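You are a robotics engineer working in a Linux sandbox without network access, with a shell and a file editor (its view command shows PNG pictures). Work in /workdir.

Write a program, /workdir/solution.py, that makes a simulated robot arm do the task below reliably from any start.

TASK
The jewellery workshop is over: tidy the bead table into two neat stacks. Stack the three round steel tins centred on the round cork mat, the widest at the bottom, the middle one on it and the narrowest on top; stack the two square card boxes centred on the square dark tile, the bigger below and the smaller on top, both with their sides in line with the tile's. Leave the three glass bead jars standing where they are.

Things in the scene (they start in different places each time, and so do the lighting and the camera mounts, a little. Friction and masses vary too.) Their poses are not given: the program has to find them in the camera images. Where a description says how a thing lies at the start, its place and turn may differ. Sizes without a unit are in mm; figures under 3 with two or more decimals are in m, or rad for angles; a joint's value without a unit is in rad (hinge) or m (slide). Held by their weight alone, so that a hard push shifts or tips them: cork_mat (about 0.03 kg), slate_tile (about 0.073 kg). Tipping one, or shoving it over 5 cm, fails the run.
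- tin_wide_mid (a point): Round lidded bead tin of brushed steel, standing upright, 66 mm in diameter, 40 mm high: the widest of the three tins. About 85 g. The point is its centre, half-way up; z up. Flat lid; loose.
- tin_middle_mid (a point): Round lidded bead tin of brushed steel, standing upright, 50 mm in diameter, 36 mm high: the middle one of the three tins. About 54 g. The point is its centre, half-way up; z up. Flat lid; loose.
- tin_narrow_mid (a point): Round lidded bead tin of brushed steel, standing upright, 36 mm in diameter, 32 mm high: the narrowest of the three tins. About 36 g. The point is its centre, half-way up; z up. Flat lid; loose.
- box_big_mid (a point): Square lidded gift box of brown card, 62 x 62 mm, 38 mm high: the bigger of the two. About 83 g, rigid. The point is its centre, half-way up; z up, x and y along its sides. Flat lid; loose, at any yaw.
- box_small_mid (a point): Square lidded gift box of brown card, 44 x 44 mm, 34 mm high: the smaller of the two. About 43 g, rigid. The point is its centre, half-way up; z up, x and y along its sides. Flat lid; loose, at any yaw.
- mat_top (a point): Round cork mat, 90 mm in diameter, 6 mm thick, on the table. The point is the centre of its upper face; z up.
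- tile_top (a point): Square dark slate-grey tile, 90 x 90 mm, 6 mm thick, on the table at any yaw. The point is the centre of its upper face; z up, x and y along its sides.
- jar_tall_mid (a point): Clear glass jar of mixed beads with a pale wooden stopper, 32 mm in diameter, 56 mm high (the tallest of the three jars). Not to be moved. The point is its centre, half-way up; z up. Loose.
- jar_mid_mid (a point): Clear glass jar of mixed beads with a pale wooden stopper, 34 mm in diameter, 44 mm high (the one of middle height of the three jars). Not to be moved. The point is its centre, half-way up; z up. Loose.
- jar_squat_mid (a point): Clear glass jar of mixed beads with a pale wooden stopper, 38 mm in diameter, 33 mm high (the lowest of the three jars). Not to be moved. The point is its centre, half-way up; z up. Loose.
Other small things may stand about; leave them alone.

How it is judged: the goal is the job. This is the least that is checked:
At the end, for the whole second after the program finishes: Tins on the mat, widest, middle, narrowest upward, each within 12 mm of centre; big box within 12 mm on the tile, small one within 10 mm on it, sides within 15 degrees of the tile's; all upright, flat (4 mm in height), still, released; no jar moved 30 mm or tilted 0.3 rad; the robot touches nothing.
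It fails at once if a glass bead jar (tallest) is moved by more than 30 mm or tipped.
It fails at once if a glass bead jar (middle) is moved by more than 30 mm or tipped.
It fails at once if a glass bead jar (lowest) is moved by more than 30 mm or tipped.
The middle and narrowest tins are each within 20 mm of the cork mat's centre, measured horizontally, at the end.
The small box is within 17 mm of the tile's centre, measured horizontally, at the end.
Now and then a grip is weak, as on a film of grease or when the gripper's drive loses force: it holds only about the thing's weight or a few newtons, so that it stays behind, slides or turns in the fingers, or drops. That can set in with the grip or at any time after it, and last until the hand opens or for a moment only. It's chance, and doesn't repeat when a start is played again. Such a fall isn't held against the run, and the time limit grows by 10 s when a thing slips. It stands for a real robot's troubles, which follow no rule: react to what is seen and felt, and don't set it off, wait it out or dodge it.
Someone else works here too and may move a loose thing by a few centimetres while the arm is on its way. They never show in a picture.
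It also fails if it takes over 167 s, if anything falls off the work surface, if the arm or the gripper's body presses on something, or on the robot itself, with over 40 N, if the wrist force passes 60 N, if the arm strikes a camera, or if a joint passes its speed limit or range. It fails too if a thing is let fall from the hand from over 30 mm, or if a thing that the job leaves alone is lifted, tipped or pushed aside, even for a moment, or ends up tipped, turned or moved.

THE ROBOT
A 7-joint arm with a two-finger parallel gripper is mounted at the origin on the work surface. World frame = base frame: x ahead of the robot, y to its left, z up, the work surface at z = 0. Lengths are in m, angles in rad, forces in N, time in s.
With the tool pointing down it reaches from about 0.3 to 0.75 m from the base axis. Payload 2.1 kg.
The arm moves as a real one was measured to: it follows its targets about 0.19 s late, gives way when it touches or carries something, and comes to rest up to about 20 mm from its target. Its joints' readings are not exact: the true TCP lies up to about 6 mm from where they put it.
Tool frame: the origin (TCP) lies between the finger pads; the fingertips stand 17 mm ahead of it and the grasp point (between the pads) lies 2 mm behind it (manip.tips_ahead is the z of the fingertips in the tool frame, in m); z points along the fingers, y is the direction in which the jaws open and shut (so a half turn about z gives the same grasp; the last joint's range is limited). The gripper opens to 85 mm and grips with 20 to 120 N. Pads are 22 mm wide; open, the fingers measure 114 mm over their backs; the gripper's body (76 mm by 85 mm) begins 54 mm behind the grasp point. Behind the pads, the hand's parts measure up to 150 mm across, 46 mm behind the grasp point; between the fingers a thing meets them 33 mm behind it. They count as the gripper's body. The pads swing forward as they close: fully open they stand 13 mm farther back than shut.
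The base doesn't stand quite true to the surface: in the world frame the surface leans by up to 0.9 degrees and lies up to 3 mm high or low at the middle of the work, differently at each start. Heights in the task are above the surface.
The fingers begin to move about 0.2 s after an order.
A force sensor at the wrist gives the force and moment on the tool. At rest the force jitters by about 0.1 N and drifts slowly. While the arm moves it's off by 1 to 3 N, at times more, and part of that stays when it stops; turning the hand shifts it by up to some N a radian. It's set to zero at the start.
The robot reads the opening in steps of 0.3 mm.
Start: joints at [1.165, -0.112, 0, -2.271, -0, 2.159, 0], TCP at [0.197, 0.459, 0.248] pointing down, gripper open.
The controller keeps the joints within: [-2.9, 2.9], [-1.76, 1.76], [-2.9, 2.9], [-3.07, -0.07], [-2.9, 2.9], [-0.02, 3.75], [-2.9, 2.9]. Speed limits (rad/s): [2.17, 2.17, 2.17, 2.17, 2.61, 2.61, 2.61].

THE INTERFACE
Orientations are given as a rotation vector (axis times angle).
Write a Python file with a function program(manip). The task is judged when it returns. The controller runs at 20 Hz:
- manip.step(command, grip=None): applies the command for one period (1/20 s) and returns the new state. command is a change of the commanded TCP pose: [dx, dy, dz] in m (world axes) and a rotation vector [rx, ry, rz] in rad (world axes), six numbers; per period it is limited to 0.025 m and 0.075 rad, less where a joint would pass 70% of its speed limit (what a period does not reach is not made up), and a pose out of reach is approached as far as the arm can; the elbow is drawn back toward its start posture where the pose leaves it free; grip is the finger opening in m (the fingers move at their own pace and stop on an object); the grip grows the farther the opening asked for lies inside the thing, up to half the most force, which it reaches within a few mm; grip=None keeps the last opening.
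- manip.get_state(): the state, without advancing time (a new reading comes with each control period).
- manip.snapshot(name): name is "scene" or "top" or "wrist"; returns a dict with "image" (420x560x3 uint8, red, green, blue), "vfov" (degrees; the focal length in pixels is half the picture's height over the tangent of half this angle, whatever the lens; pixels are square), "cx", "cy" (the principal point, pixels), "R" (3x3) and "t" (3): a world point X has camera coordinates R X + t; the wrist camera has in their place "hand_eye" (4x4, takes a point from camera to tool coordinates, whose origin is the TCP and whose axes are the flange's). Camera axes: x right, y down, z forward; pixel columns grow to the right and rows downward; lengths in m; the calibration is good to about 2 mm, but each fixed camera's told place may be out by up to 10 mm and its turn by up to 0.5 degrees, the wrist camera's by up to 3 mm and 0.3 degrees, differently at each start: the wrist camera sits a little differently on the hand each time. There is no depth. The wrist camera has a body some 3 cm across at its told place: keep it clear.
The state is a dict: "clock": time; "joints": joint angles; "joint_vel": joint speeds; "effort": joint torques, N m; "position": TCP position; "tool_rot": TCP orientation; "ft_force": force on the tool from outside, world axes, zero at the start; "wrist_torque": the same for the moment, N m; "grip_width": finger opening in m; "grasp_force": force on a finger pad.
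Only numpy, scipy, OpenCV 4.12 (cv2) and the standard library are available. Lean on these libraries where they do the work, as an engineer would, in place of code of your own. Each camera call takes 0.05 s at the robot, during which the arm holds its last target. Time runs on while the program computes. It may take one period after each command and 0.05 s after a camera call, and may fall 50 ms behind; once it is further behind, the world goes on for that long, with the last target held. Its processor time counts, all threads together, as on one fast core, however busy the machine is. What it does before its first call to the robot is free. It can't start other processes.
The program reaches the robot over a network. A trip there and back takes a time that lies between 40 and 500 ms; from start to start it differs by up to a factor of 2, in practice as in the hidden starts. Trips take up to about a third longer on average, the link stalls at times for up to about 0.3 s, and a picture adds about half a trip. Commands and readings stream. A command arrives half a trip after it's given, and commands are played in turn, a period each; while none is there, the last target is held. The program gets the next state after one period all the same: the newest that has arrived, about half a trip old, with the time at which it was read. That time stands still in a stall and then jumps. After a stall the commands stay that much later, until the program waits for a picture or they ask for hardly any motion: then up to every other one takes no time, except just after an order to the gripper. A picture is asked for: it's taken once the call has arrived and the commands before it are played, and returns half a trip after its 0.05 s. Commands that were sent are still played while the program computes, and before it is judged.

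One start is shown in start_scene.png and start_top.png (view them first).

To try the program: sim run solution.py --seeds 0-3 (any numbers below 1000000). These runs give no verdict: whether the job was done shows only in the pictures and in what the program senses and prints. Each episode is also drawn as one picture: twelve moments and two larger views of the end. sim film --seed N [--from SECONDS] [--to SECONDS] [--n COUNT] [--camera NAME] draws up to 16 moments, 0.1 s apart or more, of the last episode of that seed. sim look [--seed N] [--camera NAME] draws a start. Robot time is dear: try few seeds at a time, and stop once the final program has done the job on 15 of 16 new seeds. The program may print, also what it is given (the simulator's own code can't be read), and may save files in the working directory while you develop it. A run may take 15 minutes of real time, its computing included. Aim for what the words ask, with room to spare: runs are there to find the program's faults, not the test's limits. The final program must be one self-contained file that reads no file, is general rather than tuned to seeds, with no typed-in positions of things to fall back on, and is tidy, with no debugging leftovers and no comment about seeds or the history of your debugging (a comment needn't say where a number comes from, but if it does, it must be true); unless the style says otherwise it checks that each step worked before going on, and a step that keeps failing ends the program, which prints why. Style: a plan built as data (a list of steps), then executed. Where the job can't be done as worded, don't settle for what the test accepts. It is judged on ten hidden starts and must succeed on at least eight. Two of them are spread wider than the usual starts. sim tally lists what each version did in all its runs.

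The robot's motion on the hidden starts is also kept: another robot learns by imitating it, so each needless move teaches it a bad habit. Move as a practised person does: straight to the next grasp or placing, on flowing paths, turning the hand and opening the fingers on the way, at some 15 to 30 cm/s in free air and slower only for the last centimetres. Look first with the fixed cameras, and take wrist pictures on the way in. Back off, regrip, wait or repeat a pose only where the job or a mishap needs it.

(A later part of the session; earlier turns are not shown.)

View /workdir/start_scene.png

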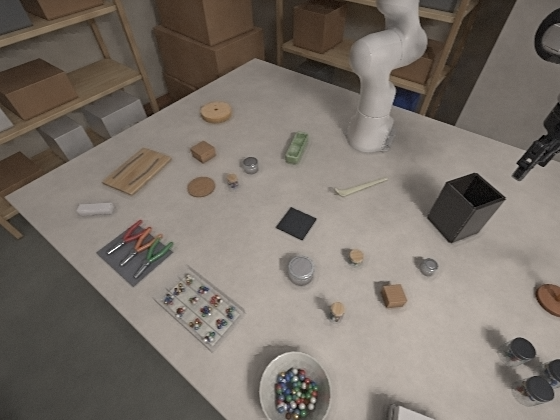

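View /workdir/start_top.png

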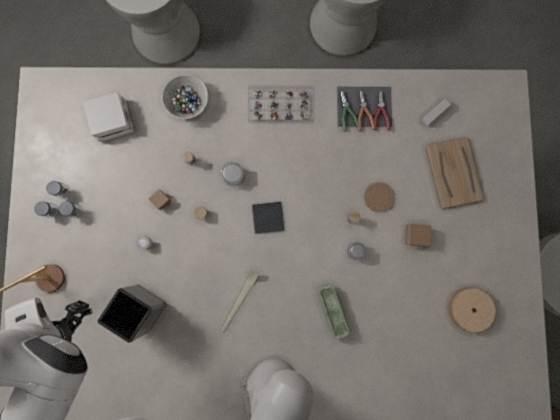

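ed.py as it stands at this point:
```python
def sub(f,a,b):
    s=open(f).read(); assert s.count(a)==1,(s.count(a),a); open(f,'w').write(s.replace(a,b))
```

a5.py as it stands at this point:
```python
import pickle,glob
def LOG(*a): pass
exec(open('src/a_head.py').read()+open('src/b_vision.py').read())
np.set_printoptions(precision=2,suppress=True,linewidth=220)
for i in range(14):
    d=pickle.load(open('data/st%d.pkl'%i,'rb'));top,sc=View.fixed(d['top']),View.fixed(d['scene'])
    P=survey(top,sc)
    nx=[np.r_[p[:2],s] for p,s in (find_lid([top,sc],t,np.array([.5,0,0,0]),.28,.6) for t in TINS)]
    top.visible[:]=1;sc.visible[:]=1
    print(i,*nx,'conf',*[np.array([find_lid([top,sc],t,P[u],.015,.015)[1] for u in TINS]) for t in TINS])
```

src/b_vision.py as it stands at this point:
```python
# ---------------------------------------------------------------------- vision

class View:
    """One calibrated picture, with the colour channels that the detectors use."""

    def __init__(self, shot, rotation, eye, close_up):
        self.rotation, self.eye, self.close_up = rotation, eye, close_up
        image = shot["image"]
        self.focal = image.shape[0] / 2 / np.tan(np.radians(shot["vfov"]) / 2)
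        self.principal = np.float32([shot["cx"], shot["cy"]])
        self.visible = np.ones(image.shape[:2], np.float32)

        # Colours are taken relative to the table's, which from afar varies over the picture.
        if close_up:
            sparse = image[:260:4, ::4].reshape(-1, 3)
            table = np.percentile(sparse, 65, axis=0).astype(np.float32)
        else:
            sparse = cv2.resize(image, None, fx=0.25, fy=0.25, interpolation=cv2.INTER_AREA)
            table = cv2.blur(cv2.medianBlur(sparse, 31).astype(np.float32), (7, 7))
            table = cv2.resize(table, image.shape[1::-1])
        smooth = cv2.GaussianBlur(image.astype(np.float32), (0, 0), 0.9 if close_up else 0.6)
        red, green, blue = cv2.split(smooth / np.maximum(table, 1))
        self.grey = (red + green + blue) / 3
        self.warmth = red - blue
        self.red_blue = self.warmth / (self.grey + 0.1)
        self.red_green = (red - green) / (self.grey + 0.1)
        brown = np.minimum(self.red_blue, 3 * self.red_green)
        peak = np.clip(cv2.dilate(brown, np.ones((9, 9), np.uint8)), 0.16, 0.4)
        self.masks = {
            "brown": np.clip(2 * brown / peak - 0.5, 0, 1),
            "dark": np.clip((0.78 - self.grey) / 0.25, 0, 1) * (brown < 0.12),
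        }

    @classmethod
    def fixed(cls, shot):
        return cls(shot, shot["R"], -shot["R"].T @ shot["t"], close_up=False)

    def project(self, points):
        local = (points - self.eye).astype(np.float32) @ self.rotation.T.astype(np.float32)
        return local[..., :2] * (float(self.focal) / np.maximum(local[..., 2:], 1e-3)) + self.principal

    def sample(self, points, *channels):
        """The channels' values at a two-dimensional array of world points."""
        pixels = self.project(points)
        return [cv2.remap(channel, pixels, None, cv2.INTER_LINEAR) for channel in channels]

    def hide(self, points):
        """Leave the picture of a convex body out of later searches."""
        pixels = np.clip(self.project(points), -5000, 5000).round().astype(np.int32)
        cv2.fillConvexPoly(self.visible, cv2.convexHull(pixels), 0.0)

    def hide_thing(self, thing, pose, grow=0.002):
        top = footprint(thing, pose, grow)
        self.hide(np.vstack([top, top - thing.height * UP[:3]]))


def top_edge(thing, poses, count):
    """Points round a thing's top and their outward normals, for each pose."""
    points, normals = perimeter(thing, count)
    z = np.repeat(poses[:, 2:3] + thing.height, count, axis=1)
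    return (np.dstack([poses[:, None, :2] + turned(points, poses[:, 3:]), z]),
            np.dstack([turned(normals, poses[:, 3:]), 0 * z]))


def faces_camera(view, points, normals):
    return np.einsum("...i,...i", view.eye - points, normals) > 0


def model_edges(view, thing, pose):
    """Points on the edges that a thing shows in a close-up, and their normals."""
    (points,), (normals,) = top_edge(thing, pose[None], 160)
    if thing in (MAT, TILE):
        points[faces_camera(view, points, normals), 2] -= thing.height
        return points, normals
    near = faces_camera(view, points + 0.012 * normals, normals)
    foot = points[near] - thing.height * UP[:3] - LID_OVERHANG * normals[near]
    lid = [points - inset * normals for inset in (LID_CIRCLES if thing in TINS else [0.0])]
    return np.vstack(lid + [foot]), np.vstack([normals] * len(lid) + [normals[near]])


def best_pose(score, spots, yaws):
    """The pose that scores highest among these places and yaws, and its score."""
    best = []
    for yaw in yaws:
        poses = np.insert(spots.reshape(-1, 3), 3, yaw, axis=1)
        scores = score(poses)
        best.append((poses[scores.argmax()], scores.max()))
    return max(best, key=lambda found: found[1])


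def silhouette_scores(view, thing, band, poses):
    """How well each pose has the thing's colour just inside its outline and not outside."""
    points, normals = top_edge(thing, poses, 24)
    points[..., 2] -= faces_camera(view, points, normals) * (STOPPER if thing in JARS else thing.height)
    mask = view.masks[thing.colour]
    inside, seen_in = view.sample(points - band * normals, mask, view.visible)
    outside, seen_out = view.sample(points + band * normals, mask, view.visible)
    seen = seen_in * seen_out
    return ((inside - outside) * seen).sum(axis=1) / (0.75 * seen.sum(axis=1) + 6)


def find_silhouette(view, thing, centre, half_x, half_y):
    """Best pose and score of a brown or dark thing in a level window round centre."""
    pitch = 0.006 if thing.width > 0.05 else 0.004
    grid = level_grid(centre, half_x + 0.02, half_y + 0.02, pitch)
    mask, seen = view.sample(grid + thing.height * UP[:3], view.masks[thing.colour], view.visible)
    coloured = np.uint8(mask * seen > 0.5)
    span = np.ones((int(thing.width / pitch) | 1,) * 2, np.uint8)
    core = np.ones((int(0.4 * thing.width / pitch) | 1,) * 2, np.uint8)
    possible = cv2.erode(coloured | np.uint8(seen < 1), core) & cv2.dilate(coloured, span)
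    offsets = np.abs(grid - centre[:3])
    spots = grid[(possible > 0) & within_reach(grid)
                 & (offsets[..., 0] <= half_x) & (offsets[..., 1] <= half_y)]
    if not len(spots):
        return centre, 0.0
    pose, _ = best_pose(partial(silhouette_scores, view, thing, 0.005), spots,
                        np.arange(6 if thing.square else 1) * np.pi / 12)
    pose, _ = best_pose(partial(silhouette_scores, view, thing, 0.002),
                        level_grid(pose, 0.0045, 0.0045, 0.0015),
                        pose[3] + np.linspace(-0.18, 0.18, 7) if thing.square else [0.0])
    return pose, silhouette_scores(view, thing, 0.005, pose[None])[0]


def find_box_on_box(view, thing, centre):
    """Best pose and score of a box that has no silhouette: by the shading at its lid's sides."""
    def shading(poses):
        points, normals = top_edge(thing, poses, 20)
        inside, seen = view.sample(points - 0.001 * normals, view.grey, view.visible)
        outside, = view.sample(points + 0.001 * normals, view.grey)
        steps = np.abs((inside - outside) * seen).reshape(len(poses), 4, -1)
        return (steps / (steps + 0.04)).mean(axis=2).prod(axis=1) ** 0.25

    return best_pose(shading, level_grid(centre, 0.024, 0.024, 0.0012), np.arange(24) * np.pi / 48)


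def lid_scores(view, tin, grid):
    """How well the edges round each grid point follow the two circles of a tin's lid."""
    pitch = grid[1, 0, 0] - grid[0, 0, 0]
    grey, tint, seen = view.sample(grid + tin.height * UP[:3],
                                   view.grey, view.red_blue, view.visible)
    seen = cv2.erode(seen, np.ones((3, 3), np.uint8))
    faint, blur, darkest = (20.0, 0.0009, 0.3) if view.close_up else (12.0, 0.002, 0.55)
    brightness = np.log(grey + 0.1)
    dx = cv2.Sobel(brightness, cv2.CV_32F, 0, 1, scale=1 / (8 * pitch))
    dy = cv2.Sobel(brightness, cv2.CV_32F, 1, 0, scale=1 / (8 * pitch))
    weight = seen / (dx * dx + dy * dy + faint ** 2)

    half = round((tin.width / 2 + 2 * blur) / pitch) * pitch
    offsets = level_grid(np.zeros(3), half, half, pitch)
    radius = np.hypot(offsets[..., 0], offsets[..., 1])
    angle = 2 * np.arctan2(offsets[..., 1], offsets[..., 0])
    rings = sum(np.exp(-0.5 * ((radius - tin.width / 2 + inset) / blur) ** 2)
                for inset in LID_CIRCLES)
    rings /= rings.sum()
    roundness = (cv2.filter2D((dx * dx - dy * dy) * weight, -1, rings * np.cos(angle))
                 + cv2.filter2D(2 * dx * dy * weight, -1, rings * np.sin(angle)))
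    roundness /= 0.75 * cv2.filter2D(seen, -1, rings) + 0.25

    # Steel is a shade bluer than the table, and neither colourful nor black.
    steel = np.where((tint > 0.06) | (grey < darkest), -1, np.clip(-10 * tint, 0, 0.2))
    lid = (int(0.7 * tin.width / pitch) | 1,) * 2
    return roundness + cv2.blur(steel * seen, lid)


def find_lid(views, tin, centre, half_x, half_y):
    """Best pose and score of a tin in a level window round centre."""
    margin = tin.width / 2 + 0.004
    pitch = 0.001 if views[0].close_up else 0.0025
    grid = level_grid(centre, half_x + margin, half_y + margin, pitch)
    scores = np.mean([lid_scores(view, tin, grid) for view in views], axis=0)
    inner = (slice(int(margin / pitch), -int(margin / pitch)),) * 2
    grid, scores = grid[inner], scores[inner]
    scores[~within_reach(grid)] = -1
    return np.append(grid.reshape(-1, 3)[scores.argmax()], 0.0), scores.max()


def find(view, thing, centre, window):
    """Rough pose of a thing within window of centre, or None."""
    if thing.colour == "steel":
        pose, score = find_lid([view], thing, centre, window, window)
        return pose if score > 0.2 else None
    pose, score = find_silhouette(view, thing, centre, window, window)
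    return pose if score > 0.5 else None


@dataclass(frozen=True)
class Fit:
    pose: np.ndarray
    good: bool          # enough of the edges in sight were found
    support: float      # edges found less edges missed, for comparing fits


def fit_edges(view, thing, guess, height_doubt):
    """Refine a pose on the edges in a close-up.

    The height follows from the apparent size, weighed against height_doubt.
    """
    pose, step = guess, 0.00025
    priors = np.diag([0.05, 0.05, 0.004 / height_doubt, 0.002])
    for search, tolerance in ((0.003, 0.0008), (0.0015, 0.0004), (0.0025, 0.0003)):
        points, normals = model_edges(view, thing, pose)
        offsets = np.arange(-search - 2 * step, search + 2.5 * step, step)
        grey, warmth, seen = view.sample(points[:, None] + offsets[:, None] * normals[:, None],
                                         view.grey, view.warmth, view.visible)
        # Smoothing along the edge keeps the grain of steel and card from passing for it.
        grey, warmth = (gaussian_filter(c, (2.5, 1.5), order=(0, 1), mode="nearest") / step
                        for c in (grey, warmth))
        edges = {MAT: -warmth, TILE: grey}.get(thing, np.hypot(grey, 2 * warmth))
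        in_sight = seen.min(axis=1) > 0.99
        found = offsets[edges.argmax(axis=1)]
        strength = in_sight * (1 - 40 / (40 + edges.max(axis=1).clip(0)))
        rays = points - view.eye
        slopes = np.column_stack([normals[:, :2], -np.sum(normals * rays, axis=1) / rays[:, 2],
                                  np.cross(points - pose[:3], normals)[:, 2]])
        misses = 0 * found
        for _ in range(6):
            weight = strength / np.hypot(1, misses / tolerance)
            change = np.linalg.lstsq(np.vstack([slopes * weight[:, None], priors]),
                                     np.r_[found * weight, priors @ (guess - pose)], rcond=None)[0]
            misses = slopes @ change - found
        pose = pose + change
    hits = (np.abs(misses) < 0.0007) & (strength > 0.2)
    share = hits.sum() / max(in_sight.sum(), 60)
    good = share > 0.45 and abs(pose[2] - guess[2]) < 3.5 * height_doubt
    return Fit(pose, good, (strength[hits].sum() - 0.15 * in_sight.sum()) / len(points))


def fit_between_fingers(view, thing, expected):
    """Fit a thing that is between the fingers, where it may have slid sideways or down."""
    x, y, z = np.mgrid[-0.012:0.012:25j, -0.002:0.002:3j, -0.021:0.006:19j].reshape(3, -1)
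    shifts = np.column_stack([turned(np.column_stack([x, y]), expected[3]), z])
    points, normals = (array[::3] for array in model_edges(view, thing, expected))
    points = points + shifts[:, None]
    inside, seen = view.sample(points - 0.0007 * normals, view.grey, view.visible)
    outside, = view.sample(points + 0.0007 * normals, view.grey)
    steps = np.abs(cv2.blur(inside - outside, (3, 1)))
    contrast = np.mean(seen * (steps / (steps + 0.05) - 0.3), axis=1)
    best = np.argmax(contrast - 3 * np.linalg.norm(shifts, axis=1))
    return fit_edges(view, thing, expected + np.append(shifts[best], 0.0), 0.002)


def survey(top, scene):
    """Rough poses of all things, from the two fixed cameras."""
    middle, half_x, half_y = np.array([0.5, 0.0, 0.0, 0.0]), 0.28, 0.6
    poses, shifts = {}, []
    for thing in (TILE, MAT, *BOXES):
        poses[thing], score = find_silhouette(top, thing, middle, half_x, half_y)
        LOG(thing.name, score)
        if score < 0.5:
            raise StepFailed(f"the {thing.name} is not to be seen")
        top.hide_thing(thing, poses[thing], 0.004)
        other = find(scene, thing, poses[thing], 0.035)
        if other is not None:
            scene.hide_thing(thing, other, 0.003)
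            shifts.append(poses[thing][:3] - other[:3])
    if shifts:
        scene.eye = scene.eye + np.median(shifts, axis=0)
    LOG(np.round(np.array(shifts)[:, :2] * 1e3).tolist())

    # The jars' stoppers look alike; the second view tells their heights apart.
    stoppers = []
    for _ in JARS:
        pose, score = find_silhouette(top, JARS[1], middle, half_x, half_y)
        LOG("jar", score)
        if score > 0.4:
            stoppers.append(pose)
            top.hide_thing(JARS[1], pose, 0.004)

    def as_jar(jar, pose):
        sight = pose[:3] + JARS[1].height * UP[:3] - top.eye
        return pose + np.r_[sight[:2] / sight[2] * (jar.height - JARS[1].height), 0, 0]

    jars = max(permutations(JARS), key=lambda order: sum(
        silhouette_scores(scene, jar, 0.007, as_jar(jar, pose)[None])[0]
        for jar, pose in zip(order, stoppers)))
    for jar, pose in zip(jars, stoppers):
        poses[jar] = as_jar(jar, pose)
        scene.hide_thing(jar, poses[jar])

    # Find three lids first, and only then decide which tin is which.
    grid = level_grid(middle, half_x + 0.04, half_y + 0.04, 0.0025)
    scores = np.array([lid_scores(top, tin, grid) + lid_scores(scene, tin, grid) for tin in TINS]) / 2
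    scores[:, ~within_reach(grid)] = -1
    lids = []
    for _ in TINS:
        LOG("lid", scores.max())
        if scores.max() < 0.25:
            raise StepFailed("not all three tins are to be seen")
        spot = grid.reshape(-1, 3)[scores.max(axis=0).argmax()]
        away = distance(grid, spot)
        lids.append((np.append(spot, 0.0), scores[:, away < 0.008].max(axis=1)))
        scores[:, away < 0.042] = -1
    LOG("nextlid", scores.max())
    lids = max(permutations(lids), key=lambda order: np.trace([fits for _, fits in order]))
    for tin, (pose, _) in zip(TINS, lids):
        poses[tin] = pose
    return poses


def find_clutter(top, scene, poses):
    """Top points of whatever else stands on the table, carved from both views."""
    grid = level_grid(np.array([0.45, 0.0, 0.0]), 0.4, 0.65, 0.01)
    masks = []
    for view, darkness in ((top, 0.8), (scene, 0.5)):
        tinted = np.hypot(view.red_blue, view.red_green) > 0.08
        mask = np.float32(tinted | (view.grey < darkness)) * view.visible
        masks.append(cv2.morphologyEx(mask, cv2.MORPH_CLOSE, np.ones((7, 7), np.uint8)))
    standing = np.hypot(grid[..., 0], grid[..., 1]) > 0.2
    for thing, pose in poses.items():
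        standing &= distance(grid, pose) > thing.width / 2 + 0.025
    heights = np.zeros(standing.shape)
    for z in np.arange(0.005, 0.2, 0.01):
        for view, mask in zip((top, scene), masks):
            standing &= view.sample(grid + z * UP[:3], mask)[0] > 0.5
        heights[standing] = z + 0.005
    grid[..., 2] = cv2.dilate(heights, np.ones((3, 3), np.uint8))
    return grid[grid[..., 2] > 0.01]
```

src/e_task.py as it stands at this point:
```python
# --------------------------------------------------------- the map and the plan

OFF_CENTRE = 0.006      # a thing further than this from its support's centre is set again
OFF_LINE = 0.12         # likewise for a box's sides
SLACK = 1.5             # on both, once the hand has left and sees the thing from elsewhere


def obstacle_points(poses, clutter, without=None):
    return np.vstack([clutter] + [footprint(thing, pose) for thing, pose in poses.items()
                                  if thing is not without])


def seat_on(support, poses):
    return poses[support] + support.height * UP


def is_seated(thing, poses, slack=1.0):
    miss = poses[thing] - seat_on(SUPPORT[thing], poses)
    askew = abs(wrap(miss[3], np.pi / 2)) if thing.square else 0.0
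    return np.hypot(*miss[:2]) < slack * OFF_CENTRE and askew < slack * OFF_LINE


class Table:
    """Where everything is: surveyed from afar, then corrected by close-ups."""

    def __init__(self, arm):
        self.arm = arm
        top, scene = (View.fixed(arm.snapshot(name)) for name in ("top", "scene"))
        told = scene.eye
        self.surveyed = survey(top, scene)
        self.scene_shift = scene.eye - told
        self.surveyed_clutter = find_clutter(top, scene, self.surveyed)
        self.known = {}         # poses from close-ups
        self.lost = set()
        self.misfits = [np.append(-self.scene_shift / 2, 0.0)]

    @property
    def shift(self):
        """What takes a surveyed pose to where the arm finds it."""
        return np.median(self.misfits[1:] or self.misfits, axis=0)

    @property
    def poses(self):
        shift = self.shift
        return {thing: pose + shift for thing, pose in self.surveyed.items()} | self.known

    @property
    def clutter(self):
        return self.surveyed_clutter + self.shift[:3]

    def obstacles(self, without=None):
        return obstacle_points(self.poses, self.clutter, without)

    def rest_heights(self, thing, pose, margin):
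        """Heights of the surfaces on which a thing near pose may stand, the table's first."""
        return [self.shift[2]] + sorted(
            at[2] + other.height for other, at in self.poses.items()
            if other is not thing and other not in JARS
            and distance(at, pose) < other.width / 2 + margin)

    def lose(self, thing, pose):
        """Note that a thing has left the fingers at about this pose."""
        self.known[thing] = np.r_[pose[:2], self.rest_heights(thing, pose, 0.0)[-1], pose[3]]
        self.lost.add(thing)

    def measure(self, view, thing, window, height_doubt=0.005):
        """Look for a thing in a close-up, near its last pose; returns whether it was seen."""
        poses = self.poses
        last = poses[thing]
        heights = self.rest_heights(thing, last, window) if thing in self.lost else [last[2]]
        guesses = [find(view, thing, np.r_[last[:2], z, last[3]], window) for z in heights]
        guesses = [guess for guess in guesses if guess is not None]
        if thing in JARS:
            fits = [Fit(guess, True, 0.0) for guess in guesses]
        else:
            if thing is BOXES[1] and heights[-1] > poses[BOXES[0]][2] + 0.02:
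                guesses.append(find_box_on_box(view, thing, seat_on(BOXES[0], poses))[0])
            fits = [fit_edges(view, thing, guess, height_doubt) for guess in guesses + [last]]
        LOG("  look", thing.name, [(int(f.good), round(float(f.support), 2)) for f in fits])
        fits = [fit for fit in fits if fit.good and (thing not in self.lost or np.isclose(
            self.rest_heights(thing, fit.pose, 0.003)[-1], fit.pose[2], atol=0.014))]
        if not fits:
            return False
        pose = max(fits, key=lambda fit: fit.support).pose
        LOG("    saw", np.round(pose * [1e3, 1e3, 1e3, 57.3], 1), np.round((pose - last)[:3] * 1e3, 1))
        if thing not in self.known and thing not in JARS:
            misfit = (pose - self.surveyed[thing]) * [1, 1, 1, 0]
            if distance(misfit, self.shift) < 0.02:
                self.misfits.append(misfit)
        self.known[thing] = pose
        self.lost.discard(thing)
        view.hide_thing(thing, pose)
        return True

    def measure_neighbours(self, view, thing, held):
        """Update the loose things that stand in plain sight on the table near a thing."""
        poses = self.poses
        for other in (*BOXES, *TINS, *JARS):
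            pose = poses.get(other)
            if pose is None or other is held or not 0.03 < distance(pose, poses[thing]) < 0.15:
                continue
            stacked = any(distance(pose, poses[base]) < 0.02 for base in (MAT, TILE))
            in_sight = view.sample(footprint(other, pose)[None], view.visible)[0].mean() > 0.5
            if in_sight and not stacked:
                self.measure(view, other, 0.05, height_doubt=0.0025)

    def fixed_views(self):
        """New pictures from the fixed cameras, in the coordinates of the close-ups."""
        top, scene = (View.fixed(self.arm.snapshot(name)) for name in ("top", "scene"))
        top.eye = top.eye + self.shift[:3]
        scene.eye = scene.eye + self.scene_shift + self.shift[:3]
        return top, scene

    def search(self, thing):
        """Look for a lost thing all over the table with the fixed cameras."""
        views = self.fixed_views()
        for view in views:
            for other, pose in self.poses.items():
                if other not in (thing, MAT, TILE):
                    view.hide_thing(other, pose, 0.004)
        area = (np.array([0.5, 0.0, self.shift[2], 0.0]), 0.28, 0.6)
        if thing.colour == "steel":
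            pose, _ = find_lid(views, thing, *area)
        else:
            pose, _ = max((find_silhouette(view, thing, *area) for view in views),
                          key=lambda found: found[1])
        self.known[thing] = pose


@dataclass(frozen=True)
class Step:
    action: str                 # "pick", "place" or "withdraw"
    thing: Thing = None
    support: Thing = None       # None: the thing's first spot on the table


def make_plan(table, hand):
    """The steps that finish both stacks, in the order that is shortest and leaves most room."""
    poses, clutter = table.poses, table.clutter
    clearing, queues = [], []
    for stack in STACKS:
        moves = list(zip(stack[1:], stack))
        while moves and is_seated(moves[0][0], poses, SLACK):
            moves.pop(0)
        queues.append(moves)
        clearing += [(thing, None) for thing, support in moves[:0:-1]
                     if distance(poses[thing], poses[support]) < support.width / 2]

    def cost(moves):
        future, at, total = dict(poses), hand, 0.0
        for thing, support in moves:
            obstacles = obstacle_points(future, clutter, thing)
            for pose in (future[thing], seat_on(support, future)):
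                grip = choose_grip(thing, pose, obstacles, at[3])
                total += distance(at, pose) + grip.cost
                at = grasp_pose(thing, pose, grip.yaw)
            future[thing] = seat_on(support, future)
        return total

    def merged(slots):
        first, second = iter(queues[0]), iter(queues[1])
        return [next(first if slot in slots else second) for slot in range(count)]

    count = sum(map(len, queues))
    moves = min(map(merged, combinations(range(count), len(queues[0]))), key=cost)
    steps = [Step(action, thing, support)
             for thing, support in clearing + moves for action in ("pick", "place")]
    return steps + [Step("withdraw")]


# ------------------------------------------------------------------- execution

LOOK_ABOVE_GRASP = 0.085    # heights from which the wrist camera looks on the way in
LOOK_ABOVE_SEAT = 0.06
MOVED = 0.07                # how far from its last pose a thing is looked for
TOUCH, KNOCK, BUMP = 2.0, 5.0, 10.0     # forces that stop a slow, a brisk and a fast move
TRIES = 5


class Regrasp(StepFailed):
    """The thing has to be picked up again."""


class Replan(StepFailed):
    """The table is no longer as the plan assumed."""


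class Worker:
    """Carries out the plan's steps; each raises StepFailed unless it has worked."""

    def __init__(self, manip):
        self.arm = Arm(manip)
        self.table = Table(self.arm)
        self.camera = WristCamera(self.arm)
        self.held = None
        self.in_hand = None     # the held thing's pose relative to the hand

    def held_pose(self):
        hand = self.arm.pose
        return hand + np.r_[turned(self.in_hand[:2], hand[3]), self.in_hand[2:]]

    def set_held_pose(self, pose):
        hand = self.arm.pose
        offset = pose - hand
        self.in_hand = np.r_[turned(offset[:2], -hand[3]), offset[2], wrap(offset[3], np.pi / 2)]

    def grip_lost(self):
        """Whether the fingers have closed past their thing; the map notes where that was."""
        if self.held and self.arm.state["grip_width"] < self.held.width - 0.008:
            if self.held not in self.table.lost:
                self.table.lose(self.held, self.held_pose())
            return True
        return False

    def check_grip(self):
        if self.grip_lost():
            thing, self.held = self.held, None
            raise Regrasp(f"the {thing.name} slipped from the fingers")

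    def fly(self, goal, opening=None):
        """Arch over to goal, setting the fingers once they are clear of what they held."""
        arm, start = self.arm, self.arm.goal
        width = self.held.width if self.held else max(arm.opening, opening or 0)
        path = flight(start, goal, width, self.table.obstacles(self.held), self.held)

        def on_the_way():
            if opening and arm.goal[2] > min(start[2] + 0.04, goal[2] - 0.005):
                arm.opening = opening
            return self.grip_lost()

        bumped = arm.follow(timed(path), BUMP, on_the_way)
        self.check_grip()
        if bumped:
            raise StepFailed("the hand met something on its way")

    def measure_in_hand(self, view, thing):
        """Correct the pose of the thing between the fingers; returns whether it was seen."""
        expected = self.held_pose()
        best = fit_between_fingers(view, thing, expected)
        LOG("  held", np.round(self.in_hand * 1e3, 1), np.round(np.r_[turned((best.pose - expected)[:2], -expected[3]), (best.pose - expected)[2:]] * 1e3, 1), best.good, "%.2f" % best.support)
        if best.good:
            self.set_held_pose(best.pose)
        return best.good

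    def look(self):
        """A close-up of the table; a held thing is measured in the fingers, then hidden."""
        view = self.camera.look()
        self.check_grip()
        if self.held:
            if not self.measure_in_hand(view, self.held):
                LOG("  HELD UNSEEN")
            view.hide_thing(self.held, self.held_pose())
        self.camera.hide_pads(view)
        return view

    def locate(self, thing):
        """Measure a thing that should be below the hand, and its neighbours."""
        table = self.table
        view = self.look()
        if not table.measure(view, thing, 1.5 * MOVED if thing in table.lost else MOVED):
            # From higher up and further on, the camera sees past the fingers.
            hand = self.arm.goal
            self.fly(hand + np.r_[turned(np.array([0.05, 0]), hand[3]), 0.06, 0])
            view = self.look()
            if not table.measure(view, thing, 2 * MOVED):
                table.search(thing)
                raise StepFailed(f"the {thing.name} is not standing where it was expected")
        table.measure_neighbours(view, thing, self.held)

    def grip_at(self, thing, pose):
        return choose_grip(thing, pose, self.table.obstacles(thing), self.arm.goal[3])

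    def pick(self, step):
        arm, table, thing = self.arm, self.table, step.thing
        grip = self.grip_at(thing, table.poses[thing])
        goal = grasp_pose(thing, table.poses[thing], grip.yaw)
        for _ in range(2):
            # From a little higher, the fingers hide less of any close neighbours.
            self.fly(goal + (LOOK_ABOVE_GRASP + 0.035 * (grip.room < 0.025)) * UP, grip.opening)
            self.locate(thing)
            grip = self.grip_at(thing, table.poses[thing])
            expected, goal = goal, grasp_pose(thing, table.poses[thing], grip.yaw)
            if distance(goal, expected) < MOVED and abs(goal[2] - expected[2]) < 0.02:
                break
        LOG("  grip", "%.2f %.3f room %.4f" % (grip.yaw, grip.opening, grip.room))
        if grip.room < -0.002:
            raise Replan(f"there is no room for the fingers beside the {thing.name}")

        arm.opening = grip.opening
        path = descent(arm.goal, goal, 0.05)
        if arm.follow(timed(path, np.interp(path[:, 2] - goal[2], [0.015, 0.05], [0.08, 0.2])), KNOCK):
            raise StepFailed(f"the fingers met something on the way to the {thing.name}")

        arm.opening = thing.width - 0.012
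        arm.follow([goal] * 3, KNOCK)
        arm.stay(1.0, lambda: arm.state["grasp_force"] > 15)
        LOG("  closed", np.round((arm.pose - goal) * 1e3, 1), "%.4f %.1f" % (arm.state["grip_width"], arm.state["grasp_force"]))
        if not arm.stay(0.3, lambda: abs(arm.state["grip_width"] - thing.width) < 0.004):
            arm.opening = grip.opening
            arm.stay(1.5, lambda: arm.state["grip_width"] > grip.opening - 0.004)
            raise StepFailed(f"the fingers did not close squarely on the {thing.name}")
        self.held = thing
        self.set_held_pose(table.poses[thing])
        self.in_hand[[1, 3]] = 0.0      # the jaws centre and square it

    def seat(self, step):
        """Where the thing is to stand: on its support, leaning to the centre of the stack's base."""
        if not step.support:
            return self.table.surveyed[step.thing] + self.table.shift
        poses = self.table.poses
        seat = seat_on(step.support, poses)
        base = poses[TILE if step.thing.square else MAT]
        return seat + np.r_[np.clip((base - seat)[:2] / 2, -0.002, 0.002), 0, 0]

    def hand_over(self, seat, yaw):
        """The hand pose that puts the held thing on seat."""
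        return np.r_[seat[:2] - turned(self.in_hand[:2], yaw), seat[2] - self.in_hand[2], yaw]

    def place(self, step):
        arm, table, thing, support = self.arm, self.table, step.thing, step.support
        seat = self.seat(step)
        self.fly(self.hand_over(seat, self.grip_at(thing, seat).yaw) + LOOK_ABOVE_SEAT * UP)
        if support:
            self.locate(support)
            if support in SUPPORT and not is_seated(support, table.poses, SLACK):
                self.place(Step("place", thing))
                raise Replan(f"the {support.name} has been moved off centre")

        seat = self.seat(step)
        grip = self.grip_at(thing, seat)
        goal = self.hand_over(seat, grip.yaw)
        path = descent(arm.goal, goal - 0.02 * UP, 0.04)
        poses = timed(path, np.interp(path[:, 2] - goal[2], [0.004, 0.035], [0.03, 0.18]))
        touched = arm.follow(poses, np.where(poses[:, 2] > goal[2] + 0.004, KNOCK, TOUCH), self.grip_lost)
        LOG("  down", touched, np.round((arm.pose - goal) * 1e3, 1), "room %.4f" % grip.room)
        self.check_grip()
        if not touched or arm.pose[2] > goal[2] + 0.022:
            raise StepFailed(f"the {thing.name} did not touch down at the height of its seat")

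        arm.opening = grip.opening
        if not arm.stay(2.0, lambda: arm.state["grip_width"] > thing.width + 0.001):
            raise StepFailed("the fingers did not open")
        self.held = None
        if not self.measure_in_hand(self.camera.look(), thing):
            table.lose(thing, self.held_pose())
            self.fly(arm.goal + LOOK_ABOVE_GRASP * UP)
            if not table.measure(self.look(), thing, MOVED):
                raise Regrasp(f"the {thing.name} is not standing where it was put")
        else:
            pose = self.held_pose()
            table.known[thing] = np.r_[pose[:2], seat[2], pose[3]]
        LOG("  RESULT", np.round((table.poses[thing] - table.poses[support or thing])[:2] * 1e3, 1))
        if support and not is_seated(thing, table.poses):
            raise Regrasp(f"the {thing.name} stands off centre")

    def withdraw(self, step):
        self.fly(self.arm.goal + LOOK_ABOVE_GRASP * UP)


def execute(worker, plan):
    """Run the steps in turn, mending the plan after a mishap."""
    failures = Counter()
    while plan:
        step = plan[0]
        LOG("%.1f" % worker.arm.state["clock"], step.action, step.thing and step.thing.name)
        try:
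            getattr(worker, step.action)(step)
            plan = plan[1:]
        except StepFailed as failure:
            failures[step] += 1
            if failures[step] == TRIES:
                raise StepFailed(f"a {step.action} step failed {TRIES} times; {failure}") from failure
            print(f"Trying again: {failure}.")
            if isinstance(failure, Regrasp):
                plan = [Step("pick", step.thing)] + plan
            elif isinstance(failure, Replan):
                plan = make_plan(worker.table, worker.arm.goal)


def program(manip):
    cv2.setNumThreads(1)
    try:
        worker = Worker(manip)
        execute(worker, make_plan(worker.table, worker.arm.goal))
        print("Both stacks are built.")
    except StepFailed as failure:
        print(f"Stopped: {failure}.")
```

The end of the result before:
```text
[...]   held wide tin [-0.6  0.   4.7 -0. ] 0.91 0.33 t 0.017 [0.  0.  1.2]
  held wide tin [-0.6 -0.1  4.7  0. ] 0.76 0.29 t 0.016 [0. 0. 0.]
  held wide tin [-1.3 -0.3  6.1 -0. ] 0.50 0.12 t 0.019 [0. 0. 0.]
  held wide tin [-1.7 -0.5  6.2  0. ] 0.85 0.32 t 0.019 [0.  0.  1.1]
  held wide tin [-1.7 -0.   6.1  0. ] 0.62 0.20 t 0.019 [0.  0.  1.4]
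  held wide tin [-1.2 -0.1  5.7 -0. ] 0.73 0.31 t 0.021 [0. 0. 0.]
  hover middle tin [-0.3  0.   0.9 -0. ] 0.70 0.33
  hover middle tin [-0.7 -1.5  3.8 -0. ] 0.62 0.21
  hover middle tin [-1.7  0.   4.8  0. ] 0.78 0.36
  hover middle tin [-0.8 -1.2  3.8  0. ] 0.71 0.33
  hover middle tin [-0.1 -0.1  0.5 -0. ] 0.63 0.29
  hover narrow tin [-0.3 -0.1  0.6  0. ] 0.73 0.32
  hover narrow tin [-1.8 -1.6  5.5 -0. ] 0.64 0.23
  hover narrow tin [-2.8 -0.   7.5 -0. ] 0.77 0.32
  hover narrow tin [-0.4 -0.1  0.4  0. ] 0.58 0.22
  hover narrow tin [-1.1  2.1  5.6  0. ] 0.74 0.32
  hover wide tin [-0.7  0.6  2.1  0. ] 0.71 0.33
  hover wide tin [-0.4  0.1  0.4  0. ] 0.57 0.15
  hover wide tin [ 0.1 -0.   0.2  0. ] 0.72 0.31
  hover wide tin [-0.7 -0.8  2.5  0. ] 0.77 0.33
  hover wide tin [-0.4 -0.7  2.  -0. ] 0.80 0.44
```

```bash
cd /workdir; python3 - <<'E'
from ed import sub
sub('src/b_vision.py',"    good = share > 0.45 and abs(pose[2] - guess[2]) < 3.5 * height_doubt","    good = share > (0.42 if thing in TINS else 0.55) and abs(pose[2] - guess[2]) < 4 * height_doubt")
f='src/e_task.py'
s=open(f).read()
a=s.index("        self.held = None\n        if not self.measure_in_hand(self.camera");b=s.index("def execute")
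s=s[:a]+'''        self.held = None
        seen = self.measure_in_hand(self.camera.look(), thing)
        pose = self.held_pose()
        table.known[thing] = np.r_[pose[:2], seat[2], pose[3]]
        LOG("  RESULT", seen, np.round((table.poses[thing] - table.poses[support or thing])[:2] * 1e3, 1))
        if support and not (seen and is_seated(thing, table.poses)):
            self.inspect(step)

    def inspect(self, step):
        """Look down on the top of a stack, with the hand clear of it."""
        thing = step.thing
        pose, bearing = self.table.poses[thing], np.arctan2(*self.table.poses[thing][1::-1])
        yaw = np.clip(self.arm.goal[3], bearing - TWIST, bearing + TWIST)
        self.fly(grasp_pose(thing, pose, yaw) + LOOK_ABOVE_GRASP * UP)
        self.locate(thing)
        if not is_seated(thing, self.table.poses, SLACK):
            raise Replan(f"the {thing.name} stands off centre")


'''+s[b:]
s=s.replace('''            view = self.look()
            if not table.measure(view, thing, 2 * MOVED):''','''            view = self.look()
            if thing in SUPPORT:
                table.lost.add(thing)
            if not table.measure(view, thing, 2 * MOVED):''')
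s=s.replace('''    return steps + [Step("withdraw")]''','''    tops = [thing for thing, _ in moves[-1:]] + list(table.at_risk)
    return steps + [Step("inspect", thing) for thing in dict.fromkeys(tops)]''').replace('"withdraw"','"inspect"')
s=s.replace("        self.lost = set()\n","        self.lost = set()       # things whose place and height are in doubt\n        self.at_risk = set()    # tops of finished stacks near which something has fallen\n")
s=s.replace('''        self.lost.add(thing)

''','''        self.lost.add(thing)
        poses = self.poses
        self.at_risk |= {top for *_, top in STACKS if top is not thing
                         and is_seated(top, poses, SLACK) and distance(poses[top], pose) < 0.1}

''',1)
s=s.replace('''        self.locate(thing)
        if not is_seated(thing, self.table''','''        self.locate(thing)
        self.table.at_risk.discard(thing)
        if not is_seated(thing, self.table''')
s=s.replace('''class Regrasp(StepFailed):
    """The thing has to be picked up again."""


''','').replace("raise Regrasp","raise Replan").replace('''            if isinstance(failure, Regrasp):
                plan = [Step("pick", step.thing)] + plan
            elif''','''            if''')
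s=s.replace('''        future, at, total = dict(poses), hand, 0.0
''','''        future, at = dict(poses), hand
        total = -1e6 if moves and moves[0][0] in table.lost else 0.0    # a dropped thing comes first
''')
s=s.replace('''        path = flight(start, goal,''','''        if np.abs(goal - start).max() < 0.005:
            arm.opening = opening or arm.opening
            return
        path = flight(start, goal,''')
s=s.replace("SLACK = 1.5 ","SLACK = 1.3 ")
open(f,'w').write(s)
E
cat > run.sh <<'E'
cat src/[a-e]_*.py src/z_dev.py > dev.py
for s in "$@"; do sim run dev.py --seeds $s > data/log$s.txt; mv data/last.pkl data/run$s.pkl; python3 summ.py $s; done
E
cat > summ.py <<'E'
import sys,re,pickle,numpy as np
s=sys.argv[1];L=open('data/log%s.txt'%s).read().split('\n')
for l in L:
    if re.search('^seed \d+:|peaks|Trying|Stopped|built|UNSEEN|Error|Trace|False|nextlid',l): print(re.sub(r'\(forces.*?\)|slate tile .*jar ....','',l).strip())
num=lambda l:[float(x) for x in re.search(r'\[(.*?)\]',l).group(1).split()]
print('  result',[round(float(np.hypot(*num(l))),1) for l in L if 'RESULT' in l],'downz',[num(l)[2] for l in L if ' down ' in l and '[' in l],'closed',[round(float(np.hypot(*num(l)[:2])),1) for l in L if ' closed ' in l],'room',[round(float(l.split()[-1])*1e3) for l in L if ' grip ' in l and 'room' in l])
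print('  unseen',[l.strip() for l in L if ' look ' in l and '(1,' not in l])
E
sed -i "s/re.search('^seed/re.search(r'^seed/" summ.py; time bash run.sh 5 6 8 10 12 13
```

```text
seed 5: ran (41.48 s, 0.45 s of it while the program computed)
peaks : {'wrist_N': 9.17, 'joint_speed': 0.36}
| lid 0.69 | lid 0.66 | lid 0.61 | nextlid 0.38 | handeye [ 2.3  0.5 -0.3]
Trying again: the big box is not standing where it was expected.
Trying again: the big box is not standing where it was expected.
Trying again: the big box is not standing where it was expected.
Trying again: the big box is not standing where it was expected.
Stopped: a pick step failed 5 times; the big box is not standing where it was expected.
  result [2.5, 2.3] downz [-3.3, -2.6] closed [0.2, 0.8] room [69, 32]
  unseen ['look big box [(0, 0.18), (0, 0.18)]', 'look big box [(0, 0.24), (0, 0.24), (0, 0.24)]', 'look big box [(0, 0.2), (0, 0.19)]', 'look big box [(0, 0.24), (0, 0.2), (0, 0.24)]', 'look big box [(0, 0.2), (0, 0.15)]', 'look big box [(0, 0.24), (0, 0.22), (0, 0.24)]', 'look big box [(0, 0.18), (0, 0.19)]', 'look big box [(0, 0.24), (0, 0.24), (0, 0.24)]', 'look big box [(0, 0.16), (0, 0.19)]', 'look big box [(0, 0.24), (0, 0.24), (0, 0.24)]']
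seed 6: stopped at 47.38 s: the program stopped with an error, or used up its computing time (47.38 s, 0.43 s of it while the program computed)
peaks : {'wrist_N': 10.04, 'joint_speed': 0.44}
Traceback (most recent call last):
NameError: name 'TWIST' is not defined
| lid 0.65 | lid 0.59 | lid 0.50 | nextlid 0.27 | handeye [0.1 0.8 3.1]
  result [0.3, 1.4, 1.8, 1.0, 4.4] downz [1.3, -0.0, -0.9, -1.4, -0.1] closed [2.3, 1.3, 0.9, 0.3, 1.1] room [69, 32, 34, 47, 100]
  unseen []
seed 8: stopped at 52.77 s: the program stopped with an error, or used up its computing time (52.77 s, 0.51 s of it while the program computed)
peaks : {'wrist_N': 11.33, 'joint_speed': 0.48}; upsets: ['tin_wide was moved 16 mm at 4.1 s']
Traceback (most recent call last):
NameError: name 'TWIST' is not defined
| lid 0.74 | lid 0.64 | lid 0.60 | nextlid 0.27 | handeye [-0.5 -1.   1.8]
  result [1.5, 1.0, 0.3, 1.8, 1.7] downz [2.5, -2.2, 1.8, -1.8, 2.1] closed [0.7, 0.9, 1.7, 1.2, 0.5] room [29, 58, 51, 86, 88]
  unseen []
seed 10: stopped at 48.13 s: the program stopped with an error, or used up its computing time (48.13 s, 0.38 s of it while the program computed)
peaks : {'wrist_N': 8.13, 'joint_speed': 0.53}
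Traceback (most recent call last):
NameError: name 'TWIST' is not defined
| lid 0.73 | lid 0.70 | lid 0.66 | nextlid 0.29 | handeye [-1.6 -2.  -0.2]
  result [1.2, 1.2, 0.4, 2.4, 0.6] downz [0.6, 1.1, 1.0, 0.9, 0.9] closed [1.7, 1.5, 0.6, 0.6, 1.7] room [51, 31, 20, 33, 38]
  unseen []
seed 12: stopped at 44.39 s: the program stopped with an error, or used up its computing time (44.39 s, 0.52 s of it while the program computed)
peaks : {'wrist_N': 9.47, 'joint_speed': 0.5}
Traceback (most recent call last):
NameError: name 'TWIST' is not defined
| lid 0.66 | lid 0.58 | lid 0.55 | nextlid 0.34 | handeye [ 1.2 -0.5  3. ]
  result [1.1, 2.3, 2.0, 1.8, 3.0] downz [-0.0, -0.8, -6.3, 0.6, -0.6] closed [1.6, 0.8, 0.4, 1.0, 0.6] room [72, 23, 19, 52, 33]
  unseen []
seed 13: stopped at 44.53 s: the program stopped with an error, or used up its computing time (44.53 s, 0.43 s of it while the program computed)
peaks : {'wrist_N': 12.06, 'joint_speed': 0.48}; upsets: ['tin_wide was moved 32 mm at 2.2 s']
Traceback (most recent call last):
NameError: name 'TWIST' is not defined
| lid 0.69 | lid 0.64 | lid 0.54 | nextlid 0.30 | handeye [0.1 1.3 2.2]
  result [0.7, 3.1, 2.4, 2.7, 0.5] downz [-3.3, -0.6, 0.7, 2.7, 1.3] closed [2.2, 0.9, 0.9, 0.8, 1.7] room [60, 26, 26, 42, 18]
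  unseen []

real	3m58.385s
user	0m1.588s
sys	0m0.097s
```

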